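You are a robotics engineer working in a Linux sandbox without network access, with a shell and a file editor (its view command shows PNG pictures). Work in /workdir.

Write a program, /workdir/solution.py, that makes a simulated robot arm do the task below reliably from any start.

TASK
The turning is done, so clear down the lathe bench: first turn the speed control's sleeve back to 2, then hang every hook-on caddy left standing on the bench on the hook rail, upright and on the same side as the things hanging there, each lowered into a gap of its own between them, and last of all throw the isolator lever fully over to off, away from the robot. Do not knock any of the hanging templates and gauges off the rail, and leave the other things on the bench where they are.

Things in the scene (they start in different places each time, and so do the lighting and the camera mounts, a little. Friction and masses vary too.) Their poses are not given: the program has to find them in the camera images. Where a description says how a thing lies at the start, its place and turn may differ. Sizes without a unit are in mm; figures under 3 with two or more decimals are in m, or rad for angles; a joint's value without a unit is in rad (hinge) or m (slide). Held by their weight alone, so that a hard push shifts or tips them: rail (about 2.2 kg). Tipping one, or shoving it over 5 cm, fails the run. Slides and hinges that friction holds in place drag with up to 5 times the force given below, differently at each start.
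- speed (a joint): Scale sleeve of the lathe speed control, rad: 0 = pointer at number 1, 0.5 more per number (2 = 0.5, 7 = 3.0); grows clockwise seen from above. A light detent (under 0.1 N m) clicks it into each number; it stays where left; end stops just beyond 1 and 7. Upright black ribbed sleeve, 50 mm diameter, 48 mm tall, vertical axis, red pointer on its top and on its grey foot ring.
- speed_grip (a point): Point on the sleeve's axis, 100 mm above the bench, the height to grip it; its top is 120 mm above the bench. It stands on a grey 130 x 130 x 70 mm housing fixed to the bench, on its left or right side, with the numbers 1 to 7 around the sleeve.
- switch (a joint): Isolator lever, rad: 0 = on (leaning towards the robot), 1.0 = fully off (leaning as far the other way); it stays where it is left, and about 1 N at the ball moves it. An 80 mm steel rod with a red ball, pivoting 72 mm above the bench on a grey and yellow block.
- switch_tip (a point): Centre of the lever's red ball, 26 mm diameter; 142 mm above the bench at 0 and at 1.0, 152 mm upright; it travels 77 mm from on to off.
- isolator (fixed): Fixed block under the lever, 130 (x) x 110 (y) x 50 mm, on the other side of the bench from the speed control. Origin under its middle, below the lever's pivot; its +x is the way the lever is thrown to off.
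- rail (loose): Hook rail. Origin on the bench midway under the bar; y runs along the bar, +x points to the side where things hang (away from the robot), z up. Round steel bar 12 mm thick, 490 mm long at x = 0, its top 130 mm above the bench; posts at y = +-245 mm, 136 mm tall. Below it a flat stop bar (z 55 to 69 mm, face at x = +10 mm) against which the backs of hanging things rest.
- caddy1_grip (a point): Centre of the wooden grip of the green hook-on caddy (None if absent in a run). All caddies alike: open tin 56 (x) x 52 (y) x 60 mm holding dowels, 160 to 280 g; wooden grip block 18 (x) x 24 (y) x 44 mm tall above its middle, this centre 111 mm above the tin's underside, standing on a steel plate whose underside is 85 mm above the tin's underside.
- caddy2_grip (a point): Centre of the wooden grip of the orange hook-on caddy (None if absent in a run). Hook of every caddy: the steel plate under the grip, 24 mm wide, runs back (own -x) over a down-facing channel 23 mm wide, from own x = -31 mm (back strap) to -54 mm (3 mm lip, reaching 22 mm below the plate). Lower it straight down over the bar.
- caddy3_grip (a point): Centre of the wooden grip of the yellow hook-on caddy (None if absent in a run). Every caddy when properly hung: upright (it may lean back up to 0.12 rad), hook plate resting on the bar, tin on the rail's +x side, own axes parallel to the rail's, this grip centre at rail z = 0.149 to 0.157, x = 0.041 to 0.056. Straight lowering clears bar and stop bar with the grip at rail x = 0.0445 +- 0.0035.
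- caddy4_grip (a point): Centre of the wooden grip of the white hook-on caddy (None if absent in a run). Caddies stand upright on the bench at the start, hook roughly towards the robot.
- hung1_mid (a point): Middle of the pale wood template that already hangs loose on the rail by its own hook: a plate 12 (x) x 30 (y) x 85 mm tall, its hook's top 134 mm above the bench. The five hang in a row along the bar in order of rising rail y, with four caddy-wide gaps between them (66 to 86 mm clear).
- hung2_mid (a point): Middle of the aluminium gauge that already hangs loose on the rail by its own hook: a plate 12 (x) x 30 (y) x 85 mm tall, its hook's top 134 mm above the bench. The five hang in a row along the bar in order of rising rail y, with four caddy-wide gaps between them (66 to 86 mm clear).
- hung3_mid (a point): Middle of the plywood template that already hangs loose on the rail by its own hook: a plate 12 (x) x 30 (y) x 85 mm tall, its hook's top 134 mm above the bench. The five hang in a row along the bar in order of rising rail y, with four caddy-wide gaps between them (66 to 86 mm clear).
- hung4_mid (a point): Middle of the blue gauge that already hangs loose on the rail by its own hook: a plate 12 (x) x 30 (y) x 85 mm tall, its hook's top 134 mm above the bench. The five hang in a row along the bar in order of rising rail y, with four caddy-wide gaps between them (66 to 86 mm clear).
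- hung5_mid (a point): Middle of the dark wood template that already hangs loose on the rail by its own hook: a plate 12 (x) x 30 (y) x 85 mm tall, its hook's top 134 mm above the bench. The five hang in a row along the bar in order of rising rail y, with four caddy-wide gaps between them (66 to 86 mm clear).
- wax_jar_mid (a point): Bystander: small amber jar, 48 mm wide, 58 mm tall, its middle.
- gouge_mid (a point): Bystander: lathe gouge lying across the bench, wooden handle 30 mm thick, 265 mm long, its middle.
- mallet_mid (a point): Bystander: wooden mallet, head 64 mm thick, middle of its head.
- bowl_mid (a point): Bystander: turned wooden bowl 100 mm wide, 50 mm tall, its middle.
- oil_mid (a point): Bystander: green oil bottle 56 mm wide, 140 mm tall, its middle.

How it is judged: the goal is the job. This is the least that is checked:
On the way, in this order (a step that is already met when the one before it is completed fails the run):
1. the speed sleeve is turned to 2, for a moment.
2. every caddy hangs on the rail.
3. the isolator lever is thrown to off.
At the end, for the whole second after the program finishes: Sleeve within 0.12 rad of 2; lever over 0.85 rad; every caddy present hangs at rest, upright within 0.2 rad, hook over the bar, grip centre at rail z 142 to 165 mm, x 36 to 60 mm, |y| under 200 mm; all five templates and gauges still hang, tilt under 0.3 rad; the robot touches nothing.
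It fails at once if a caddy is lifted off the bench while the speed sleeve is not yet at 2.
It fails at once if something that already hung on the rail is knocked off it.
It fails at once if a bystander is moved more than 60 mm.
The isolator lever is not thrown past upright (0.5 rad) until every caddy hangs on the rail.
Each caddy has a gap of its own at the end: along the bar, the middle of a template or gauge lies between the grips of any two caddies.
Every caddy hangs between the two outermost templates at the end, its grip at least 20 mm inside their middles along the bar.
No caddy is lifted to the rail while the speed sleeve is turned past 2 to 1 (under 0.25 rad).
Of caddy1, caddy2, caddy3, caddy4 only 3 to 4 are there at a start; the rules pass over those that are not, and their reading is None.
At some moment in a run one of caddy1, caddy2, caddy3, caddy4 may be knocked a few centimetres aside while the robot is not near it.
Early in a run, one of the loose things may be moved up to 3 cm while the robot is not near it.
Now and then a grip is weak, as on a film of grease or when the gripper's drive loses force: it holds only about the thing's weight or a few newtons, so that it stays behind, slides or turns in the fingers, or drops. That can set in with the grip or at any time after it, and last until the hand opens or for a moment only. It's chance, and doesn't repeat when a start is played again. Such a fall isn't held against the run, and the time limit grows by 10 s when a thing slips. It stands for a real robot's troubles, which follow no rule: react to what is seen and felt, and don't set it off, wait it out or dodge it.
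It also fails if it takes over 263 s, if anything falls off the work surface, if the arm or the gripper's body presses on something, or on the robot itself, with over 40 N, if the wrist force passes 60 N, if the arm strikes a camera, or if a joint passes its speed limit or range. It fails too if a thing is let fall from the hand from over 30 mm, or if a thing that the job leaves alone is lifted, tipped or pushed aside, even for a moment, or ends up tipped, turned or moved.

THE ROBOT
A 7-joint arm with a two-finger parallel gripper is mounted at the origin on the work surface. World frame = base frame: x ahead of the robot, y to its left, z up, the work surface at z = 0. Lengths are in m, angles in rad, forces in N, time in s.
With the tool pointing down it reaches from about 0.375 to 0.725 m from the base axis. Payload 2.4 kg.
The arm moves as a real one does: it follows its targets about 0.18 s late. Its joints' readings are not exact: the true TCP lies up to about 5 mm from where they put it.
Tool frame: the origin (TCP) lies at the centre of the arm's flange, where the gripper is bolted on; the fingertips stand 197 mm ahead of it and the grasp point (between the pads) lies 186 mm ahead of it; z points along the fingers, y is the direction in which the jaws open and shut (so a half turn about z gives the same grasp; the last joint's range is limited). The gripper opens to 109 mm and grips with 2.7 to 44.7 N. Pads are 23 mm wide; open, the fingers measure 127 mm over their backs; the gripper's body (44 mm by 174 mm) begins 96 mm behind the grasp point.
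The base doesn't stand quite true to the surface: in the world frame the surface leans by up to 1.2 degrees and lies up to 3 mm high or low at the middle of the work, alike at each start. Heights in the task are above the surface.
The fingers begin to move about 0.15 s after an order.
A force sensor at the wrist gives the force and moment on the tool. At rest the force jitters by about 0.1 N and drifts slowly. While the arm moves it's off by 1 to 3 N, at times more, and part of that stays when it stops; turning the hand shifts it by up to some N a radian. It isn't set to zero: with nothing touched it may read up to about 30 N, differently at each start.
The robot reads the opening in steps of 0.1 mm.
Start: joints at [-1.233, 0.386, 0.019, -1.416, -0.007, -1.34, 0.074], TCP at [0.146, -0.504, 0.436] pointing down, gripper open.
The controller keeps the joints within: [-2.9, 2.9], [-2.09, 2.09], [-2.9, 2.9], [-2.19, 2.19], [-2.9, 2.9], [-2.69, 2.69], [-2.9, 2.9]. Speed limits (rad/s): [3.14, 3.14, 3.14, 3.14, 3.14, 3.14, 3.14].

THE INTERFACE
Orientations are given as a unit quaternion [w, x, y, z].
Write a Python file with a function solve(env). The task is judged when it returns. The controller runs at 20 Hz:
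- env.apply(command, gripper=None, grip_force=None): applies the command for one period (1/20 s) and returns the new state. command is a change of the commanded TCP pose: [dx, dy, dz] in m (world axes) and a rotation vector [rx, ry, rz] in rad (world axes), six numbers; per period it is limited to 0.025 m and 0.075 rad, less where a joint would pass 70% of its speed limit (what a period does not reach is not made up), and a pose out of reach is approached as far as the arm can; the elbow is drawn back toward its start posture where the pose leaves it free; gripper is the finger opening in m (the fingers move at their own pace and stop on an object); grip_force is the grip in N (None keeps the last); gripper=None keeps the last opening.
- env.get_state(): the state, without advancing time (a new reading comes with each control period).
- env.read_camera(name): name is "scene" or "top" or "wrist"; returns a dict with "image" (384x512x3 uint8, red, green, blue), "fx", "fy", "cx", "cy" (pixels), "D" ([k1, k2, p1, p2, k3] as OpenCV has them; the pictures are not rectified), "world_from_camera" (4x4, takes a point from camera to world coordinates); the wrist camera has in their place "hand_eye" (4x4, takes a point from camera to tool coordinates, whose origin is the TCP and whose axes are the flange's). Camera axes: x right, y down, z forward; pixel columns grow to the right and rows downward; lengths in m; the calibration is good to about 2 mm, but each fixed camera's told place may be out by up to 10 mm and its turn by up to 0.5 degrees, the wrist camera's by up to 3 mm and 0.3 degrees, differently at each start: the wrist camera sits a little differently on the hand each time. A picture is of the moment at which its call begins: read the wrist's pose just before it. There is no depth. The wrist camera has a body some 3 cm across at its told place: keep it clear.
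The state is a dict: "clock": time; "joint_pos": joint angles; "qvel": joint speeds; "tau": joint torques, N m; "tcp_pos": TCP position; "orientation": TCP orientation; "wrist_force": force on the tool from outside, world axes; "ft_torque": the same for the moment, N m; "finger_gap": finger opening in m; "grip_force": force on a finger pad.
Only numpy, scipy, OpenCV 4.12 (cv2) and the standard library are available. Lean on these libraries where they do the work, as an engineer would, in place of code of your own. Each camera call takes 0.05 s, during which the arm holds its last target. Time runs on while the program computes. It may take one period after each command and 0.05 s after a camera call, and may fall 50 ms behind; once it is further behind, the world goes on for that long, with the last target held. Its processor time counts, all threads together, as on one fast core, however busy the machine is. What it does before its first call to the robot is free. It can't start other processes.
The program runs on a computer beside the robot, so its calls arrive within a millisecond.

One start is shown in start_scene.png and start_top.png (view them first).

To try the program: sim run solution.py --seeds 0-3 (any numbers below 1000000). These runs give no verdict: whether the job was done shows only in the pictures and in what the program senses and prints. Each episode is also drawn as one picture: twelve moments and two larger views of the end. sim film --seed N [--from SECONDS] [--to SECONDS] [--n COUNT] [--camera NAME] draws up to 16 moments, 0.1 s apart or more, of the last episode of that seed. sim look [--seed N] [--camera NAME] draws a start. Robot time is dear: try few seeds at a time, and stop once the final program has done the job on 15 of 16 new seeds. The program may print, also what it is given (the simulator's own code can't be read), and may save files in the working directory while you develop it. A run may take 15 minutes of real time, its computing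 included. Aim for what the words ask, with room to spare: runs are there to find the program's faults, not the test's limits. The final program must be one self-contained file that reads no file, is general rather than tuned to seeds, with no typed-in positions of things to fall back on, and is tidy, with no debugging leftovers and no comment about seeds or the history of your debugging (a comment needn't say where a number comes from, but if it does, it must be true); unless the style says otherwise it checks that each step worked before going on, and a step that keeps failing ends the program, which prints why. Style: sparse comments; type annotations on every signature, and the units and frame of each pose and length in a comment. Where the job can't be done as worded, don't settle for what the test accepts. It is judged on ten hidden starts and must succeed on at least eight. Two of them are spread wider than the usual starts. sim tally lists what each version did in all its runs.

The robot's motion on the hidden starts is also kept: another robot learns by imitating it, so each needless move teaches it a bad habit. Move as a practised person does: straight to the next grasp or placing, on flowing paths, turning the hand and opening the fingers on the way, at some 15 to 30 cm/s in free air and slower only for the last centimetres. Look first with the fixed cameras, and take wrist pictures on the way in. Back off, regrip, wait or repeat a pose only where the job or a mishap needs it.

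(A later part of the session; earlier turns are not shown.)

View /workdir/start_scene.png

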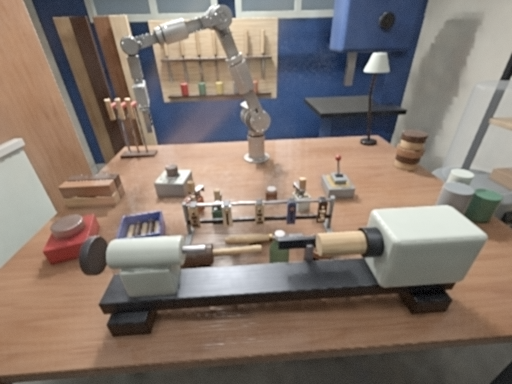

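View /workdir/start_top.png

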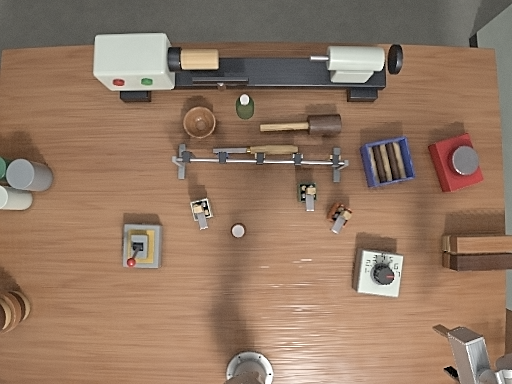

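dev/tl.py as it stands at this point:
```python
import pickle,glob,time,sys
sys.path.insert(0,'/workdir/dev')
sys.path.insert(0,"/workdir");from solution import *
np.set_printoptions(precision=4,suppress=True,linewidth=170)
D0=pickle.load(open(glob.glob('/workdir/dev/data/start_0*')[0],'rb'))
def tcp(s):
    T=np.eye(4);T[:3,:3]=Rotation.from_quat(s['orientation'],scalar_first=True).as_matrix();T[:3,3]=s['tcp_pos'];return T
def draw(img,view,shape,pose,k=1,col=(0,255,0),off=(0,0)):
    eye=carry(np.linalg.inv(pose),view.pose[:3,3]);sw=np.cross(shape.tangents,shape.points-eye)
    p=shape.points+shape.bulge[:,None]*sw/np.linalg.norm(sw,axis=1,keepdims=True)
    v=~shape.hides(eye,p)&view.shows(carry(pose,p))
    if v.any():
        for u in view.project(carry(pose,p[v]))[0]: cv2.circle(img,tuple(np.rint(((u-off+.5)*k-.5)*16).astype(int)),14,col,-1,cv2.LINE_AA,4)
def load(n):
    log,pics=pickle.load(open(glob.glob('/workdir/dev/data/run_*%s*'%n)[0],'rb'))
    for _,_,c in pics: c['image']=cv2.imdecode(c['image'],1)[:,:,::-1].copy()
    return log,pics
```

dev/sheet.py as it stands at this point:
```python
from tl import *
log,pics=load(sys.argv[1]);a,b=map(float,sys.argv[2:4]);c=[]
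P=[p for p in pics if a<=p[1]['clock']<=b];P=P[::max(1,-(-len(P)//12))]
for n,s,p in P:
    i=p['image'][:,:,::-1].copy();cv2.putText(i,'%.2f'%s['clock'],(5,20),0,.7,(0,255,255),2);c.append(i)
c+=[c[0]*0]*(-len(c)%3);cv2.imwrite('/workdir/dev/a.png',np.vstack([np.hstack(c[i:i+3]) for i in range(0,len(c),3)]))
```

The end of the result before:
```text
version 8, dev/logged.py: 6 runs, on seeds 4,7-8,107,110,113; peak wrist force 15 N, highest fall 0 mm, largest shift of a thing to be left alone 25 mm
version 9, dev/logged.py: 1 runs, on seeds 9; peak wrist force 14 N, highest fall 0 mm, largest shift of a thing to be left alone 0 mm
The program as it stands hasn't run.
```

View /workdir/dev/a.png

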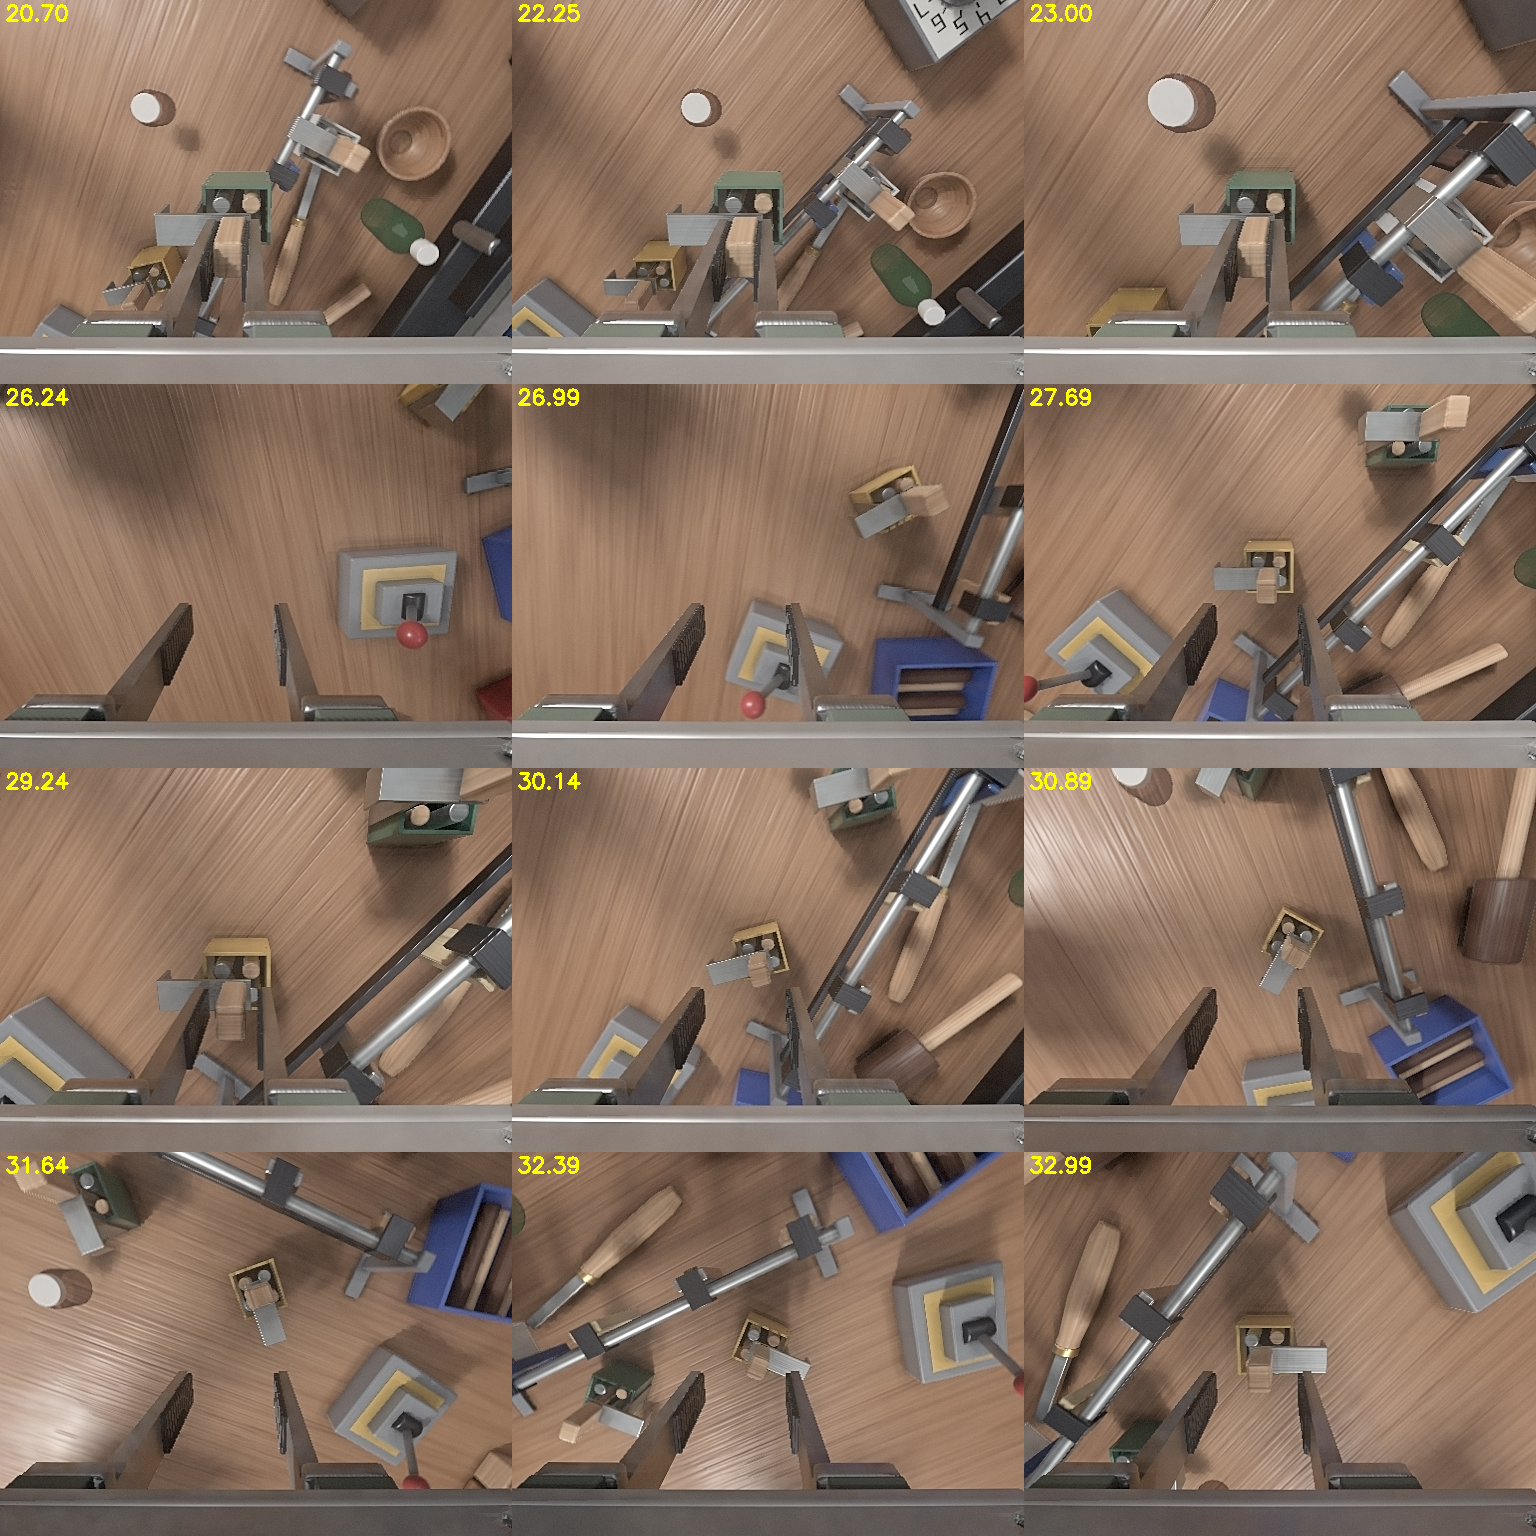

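```bash
cd /workdir/dev && cat > t24.py <<'E'
from tl import *
from itertools import product
class Env:
    def __init__(s,im): s.im=im
    def get_state(s): return D0['state']
    def read_camera(s,n): return dict(D0[n],image=s.im) if n=='top' else D0[n]
R=[]
for f in sorted(glob.glob('/workdir/dev/looks/top_*')):
    j=Job(Env(cv2.imread(f)[:,:,::-1].copy()));y0=j.turning_yaw();st=read_dial(j.top_view(),j.dial.pose) or 2.5
    y=y0+st-.5;j.arm.goal=to_polar(j.dial.place,y);seq=[];ys=[y];ry=yaw_of(j.rail.pose);tot=0;tw=[]
    while j.standing:
        c,g=j.choose();t=j.grasp_twist(c.pose,j.arm.goal[3]);seq.append(c);tw.append(t)
        tot+=abs(yaw_of(c.pose)+t-j.arm.goal[3])
        j.arm.goal=to_polar(j.hung_pose(g)[:3,3],ry+t);j.standing.remove(c);j.hung[g]=c
    best=9e9
    for ts in product([-np.pi/2,np.pi/2],repeat=len(seq)):
        if any(abs(yaw_of(c.pose)+t-bearing(c.place))>2.6 for c,t in zip(seq,ts)): continue
        yy=y;T=0
        for c,t in zip(seq,ts): T+=abs(yaw_of(c.pose)+t-yy);yy=ry+t
        best=min(best,T)
    R.append((len(set(np.round(tw,1)))>1,tot,best))
    if R[-1][0]: print(f[-7:],round(y0,1),round(st,1),np.round(tw,1),round(tot,1),round(best,1),[round(yaw_of(c.pose)-bearing(c.place),2) for c in seq])
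print(np.mean(R,0))
E
python t24.py
```

```text
111.png -1.3 2.0 [ 1.6  1.6  1.6 -1.6] 5.2 2.7 [-0.38, -0.58, -0.11, 1.03]
136.png -1.3 2.5 [ 1.6  1.6 -1.6] 3.2 3.2 [-0.74, 0.7, 1.28]
[0.0303 1.8307 1.793 ]
```

```bash
cd /workdir; grep -n -i "dbg\|seed\|debug" solution.py; awk 'length>120' solution.py; sim run solution.py --seeds 200-203; sim tally | tail -2
```

```text
seed 200: ran (30.85 s, 0.2 s of it while the program computed)
  peaks (forces smoothed over 0.04 s; joint_speed as a share of its limit): {'wrist_N': 12.72, 'joint_speed': 0.37}
  printed:
    Done: sleeve at 0.50 rad, 3 caddies hung, lever at 1.02 rad.
seed 201: ran (30.44 s, 0.19 s of it while the program computed)
  peaks (forces smoothed over 0.04 s; joint_speed as a share of its limit): {'wrist_N': 14.11, 'joint_speed': 0.49}
  printed:
    Done: sleeve at 0.50 rad, 3 caddies hung, lever at 1.02 rad.
seed 202: ran (39.88 s, 0.18 s of it while the program computed)
  peaks (forces smoothed over 0.04 s; joint_speed as a share of its limit): {'wrist_N': 13.74, 'joint_speed': 0.48}
  printed:
    Done: sleeve at 0.49 rad, 4 caddies hung, lever at 1.01 rad.
seed 203: ran (29.12 s, 0.17 s of it while the program computed)
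  peaks (forces smoothed over 0.04 s; joint_speed as a share of its limit): {'wrist_N': 13.52, 'joint_speed': 0.58}
  printed:
    At 23.4 s the caddy did not stay on the bar: recovering.
    Done: sleeve at 0.50 rad, 3 caddies hung, lever at 1.01 rad.
seed 200 drawn, picture: /workdir/pics/film_27_200.png
seed 201 drawn, picture: /workdir/pics/film_27_201.png
seed 202 drawn, picture: /workdir/pics/film_27_202.png
seed 203 drawn, picture: /workdir/pics/film_27_203.png
4 run
version 9, dev/logged.py: 1 runs, on seeds 9; peak wrist force 14 N, highest fall 0 mm, largest shift of a thing to be left alone 0 mm
version 10, solution.py as it stands: 4 runs, on seeds 200-203; peak wrist force 14 N, highest fall 0 mm, largest shift of a thing to be left alone 0 mm
```

View /workdir/pics/film_27_203.png

```bash
cd /workdir; sim film --seed 203 --from 21 --to 24.5 --n 16 --camera wrist; cat > dev/ends.py <<'E'
import cv2,glob,sys,numpy as np
c=[]
for s in sys.argv[1:]:
    f=max(glob.glob('/workdir/pics/film_*_%s.png'%s),key=lambda f:int(f.split('_')[1]));i=cv2.imread(f)[675:,600:]
    i=cv2.resize(i[110:350,110:490],None,fx=2,fy=2,interpolation=cv2.INTER_CUBIC);cv2.putText(i,s,(5,25),0,.9,(0,255,255),2);c.append(i)
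c+=[c[0]*0]*(len(c)%2);cv2.imwrite('/workdir/dev/a.png',np.vstack([np.hstack(c[i:i+2]) for i in range(0,len(c),2)]))
E
python dev/ends.py 200 201 202 203
```

View /workdir/dev/a.png

View /workdir/pics/part_4_203.png

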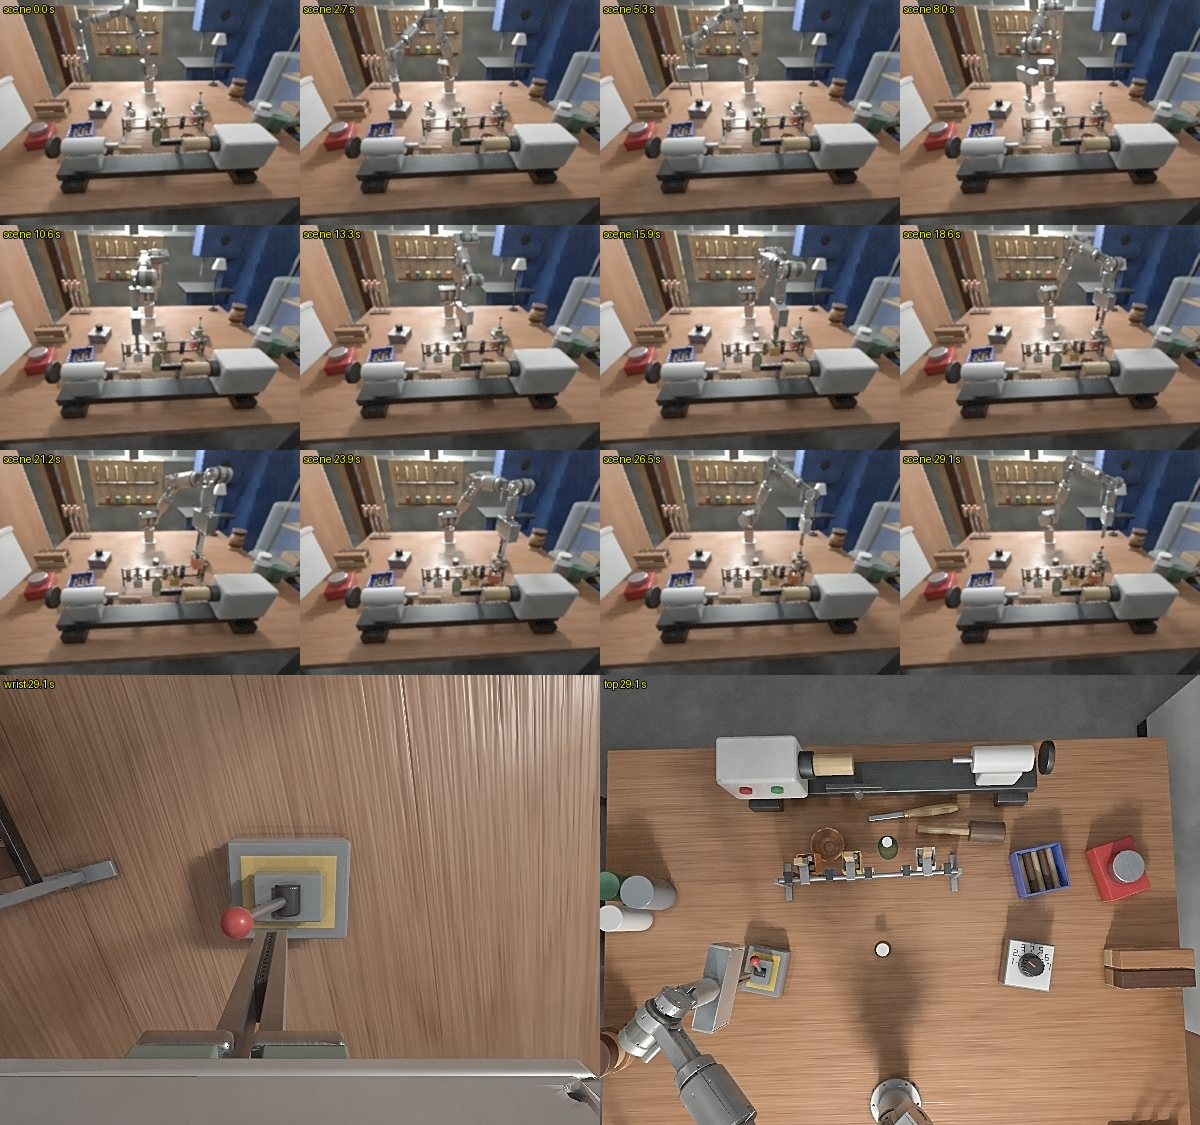

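```text
picture: /workdir/pics/part_4_203.png
```

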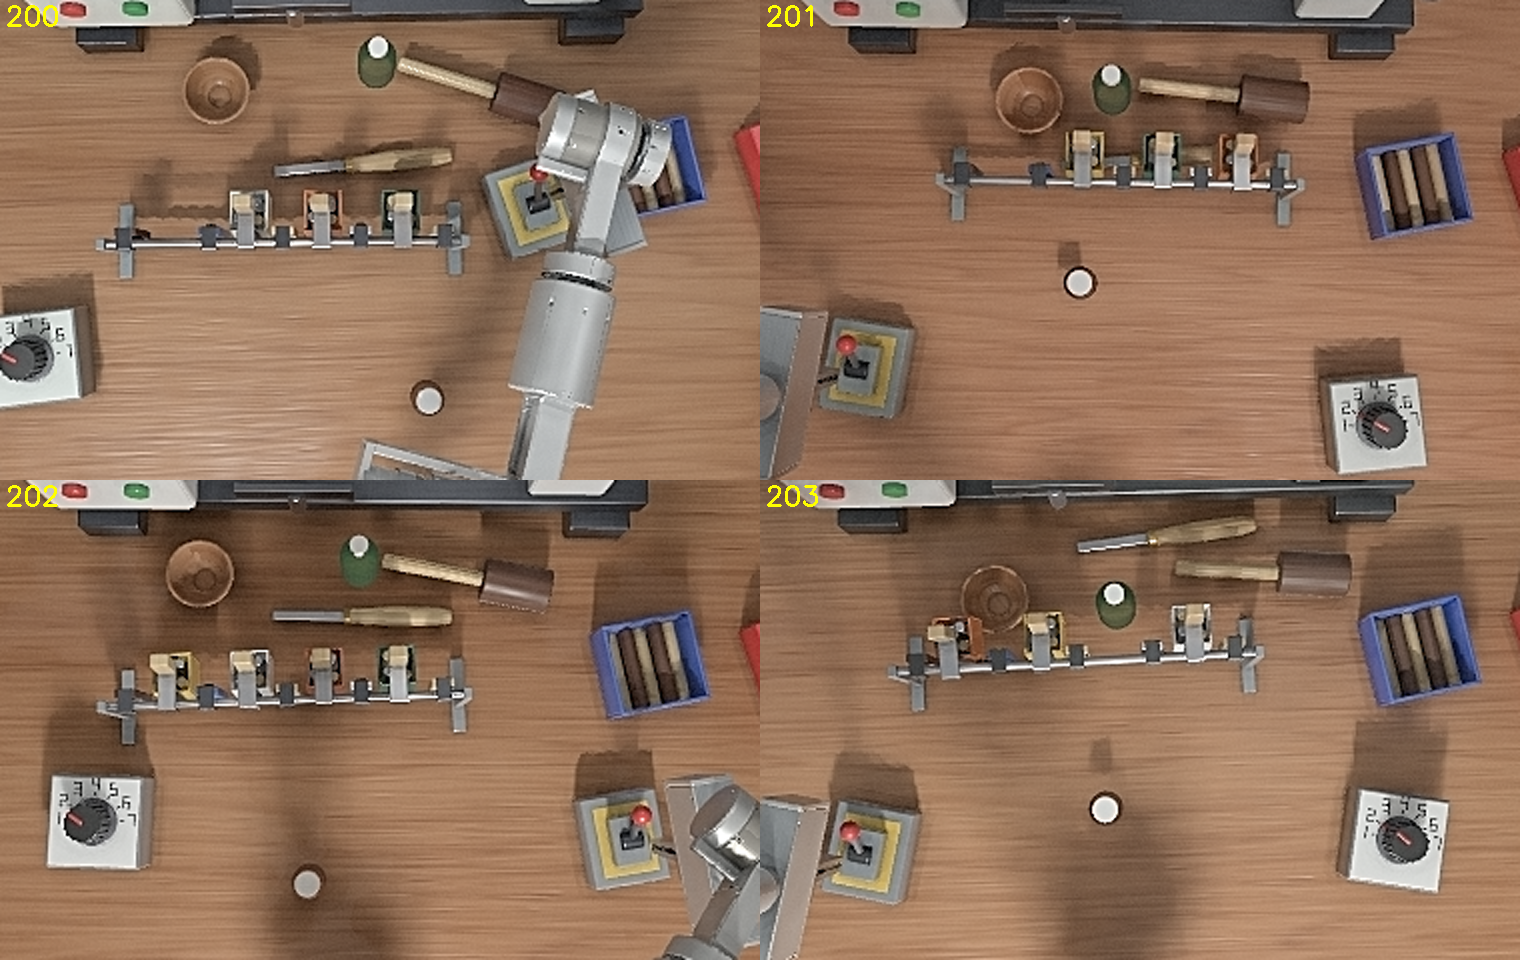

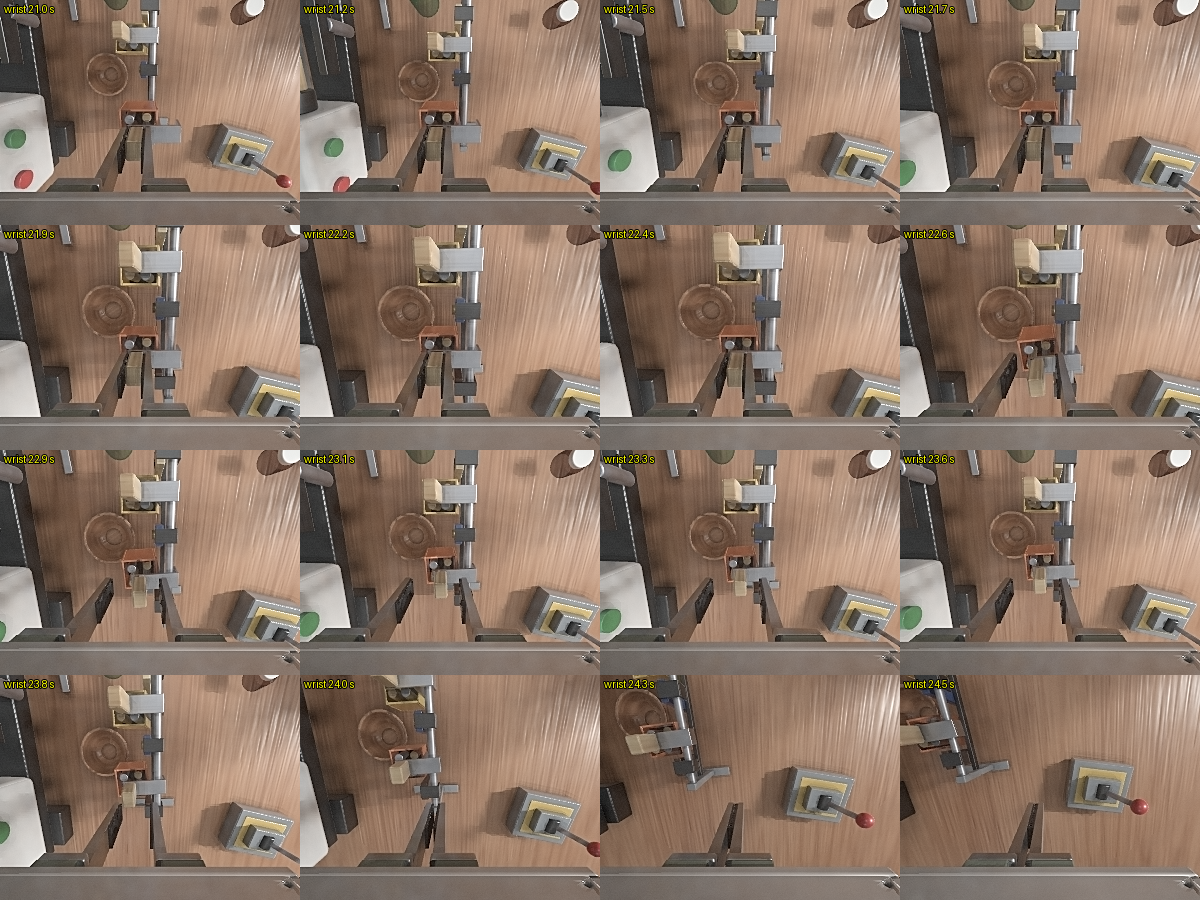

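```bash
cd /workdir; sim look --seed 203 --camera top; ls -t pics | head -2; python -c "
import cv2;print(cv2.imread('pics/look_10.png').shape, cv2.imread('dev/looks/top_110.png').shape)"; cat dev/dist.py; history | tail -1; grep -l "sim look" dev/* 2>/dev/null
```

```text
picture: /workdir/pics/look_100.png
look_100.png
part_4_203.png
from tl import *
def series(n):
    log,pics=load(n);s0=pics[0][1];S=tcp(s0);C={0:carry(S,GRASP_POINT)}
    for c,g,s in log:
        S[:3,3]+=c[:3];S[:3,:3]=Rotation.from_rotvec(c[3:]).as_matrix()@S[:3,:3];C[round(s['clock']/.05)]=carry(S,GRASP_POINT)
    full=[C[0]]
    for i in range(1,max(C)+1): full.append(C.get(i,full[-1]))
    full=np.array(full);k=np.array([round(s['clock']/.05) for _,_,s in log]);M=np.array([carry(tcp(s),GRASP_POINT) for _,_,s in log])
    d=M-np.stack([full[np.maximum(k-j,0)] for j in range(8)],-1)@LAG
    return log,k,full,M,d
def plot(t,Y,names,f,W=1800,H=170):
    im=np.full((H*len(Y),W,3),255,'uint8')
    for i,(ys,nm) in enumerate(zip(Y,names)):
        ys=np.array(ys).reshape(len(t),-1);m=np.abs(ys).max()*1.05;x=(t-t[0])/(t[-1]-t[0])*W
        for s in np.arange(np.ceil(t[0]),t[-1]): X=int((s-t[0])/(t[-1]-t[0])*W);cv2.line(im,(X,i*H),(X,i*H+H),(225,)*3);cv2.putText(im,'%d'%s,(X,i*H+H-3),0,.4,(0,0,0))
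        cv2.line(im,(0,i*H+H//2),(W,i*H+H//2),(180,)*3);cv2.line(im,(0,i*H),(W,i*H),(0,)*3)
        for y,c in zip(ys.T,[(0,0,255),(0,150,0),(255,0,0),(0,0,0)]): cv2.polylines(im,[np.c_[x,i*H+H/2-y/m*H/2].astype('int32')],False,c,1,cv2.LINE_AA)
        cv2.putText(im,'%s  +-%.3g'%(nm,m),(5,i*H+14),0,.5,(0,0,0))
    cv2.imwrite(f,im)
if __name__=='__main__':
    log,k,full,M,d=series(sys.argv[1]);t=k*.05;u=(t>float(sys.argv[2]))&(t<float(sys.argv[3]))
    th=np.arctan2(M[:,1],M[:,0]);dr=d[:,0]*np.cos(th)+d[:,1]*np.sin(th);dt=-d[:,0]*np.sin(th)+d[:,1]*np.cos(th)
    q=np.array([s['joint_pos'] for _,_,s in log]);v=np.array([s['qvel'] for _,_,s in log]);tau=np.array([s['tau'] for _,_,s in log])
    plot(t[u],[np.c_[dr,dt,d[:,2]][u]*1e3,np.gradient(M,t,axis=0)[u],np.clip(v[u][:,[0,2,4]],-.15,.15),q[u][:,[2,4]],v[u][:,[1,3,5]],tau[u][:,[0,2,4]]],['dist r,t,z','vel','qd 1,3,5','q3 q5','qd 2,4,6','tau135'],'a.png')
[ WARN:0@0.017] global loadsave.cpp:275 findDecoder imread_('pics/look_10.png'): can't open/read file: check file path/integrity
Traceback (most recent call last):
  File "<string>", line 2, in <module>
    import cv2;print(cv2.imread('pics/look_10.png').shape, cv2.imread('dev/looks/top_110.png').shape)
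                     ^^^^^^^^^^^^^^^^^^^^^^^^^^^^^^^^^^^^
AttributeError: 'NoneType' object has no attribute 'shape'
```

```bash
cd /workdir; cp pics/look_100.png dev/looks/top_203.png; cd dev; cat > t25.py <<'E'
from tl import *
class Env:
    def __init__(s,im): s.im=im
    def get_state(s): return D0['state']
    def read_camera(s,n): return dict(D0[n],image=s.im) if n=='top' else D0[n]
for f in sorted(glob.glob('/workdir/dev/looks/top_*')):
    j=Job(Env(cv2.imread(f)[:,:,::-1].copy()))
    C=np.array([[clearance(j.hung_pose(g),b.place,b.radius) for g in range(4)] for b in j.bystanders]).reshape(-1,4)
    if len(C) and C.min()<.008:
        used=[]
        while j.standing:
            c,g=j.choose();j.standing.remove(c);j.hung[g]=c;used.append(g)
        print(f[-7:-4],used,[(b.radius,(carry(np.linalg.inv(j.rail.pose),b.place)[:2]*1e3).round().tolist(),(c*1e3).round().astype(int).tolist()) for b,c in zip(j.bystanders,C) if c.min()<.008],(j.rail.hooks*1e3).round())
v=j.top_view()
E
python t25.py
```

```text
107 [0, 1, 3] [(0.024, [-13.0, 30.0], [131, 33, 5, 80])] [-200.  -96.    6.  102.  209.]
108 [0, 1, 2] [(0.05, [125.0, 145.0], [235, 131, 37, 2])] [-217. -105.   -4.  102.  212.]
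110 [1, 2, 3, 0] [(0.028, [92.0, 63.0], [163, 59, -8, 47])] [-210.  -97.    1.  113.  210.]
113 [0, 1, 3] [(0.024, [41.0, 105.0], [207, 104, 4, 5])] [-201. -102.    4.  104.  215.]
114 [0, 1, 2] [(0.05, [127.0, 125.0], [213, 112, 22, 6])] [-208. -108.    0.  105.  218.]
117 [3, 1, 2, 0] [(0.028, [95.0, 63.0], [164, 60, -6, 47])] [-206. -101.    4.  108.  213.]
118 [3, 2, 1, 0] [(0.028, [101.0, 33.0], [136, 38, 1, 84]), (0.05, [115.0, 167.0], [249, 148, 40, -7])] [-206. -104.    0.  109.  214.]
123 [0, 1, 3] [(0.05, [125.0, 33.0], [121, 30, 3, 59])] [-210. -101.   -5.  103.  205.]
126 [0, 1, 3] [(0.028, [89.0, 60.0], [161, 59, -11, 47])] [-205. -104.    2.  106.  212.]
127 [0, 1, 2, 3] [(0.028, [77.0, -69.0], [34, -24, 68, 173])] [-206. -107.    1.  105.  211.]
129 [2, 3, 1, 0] [(0.05, [115.0, 159.0], [237, 136, 36, -7])] [-199. -103.    7.  109.  216.]
132 [0, 2, 3] [(0.028, [95.0, -30.0], [75, -5, 35, 139])] [-211. -101.    0.  110.  212.]
150 [1, 0, 3, 2] [(0.05, [103.0, 191.0], [270, 167, 66, -16])] [-206. -102.    2.  104.  218.]
153 [0, 3, 2, 1] [(0.028, [104.0, 60.0], [161, 61, 3, 45])] [-204. -101.    3.   99.  204.]
155 [1, 3, 2, 0] [(0.024, [-10.0, 135.0], [246, 143, 44, 3])] [-213. -106.   -6.   99.  209.]
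203 [0, 2, 3] [(0.028, [89.0, -54.0], [47, -12, 51, 169]), (0.05, [109.0, 117.0], [197, 94, 6, -6])] [-208.  -99.    2.  106.  215.]
p_4 [0, 1, 2, 3] [(0.028, [80.0, -93.0], [5, -1, 96, 199])] [-201. -101.    6.  107.  213.]
p_5 [2, 3, 0, 1] [(0.028, [98.0, 96.0], [198, 93, 4, 14])] [-210. -100.    4.  105.  207.]
```

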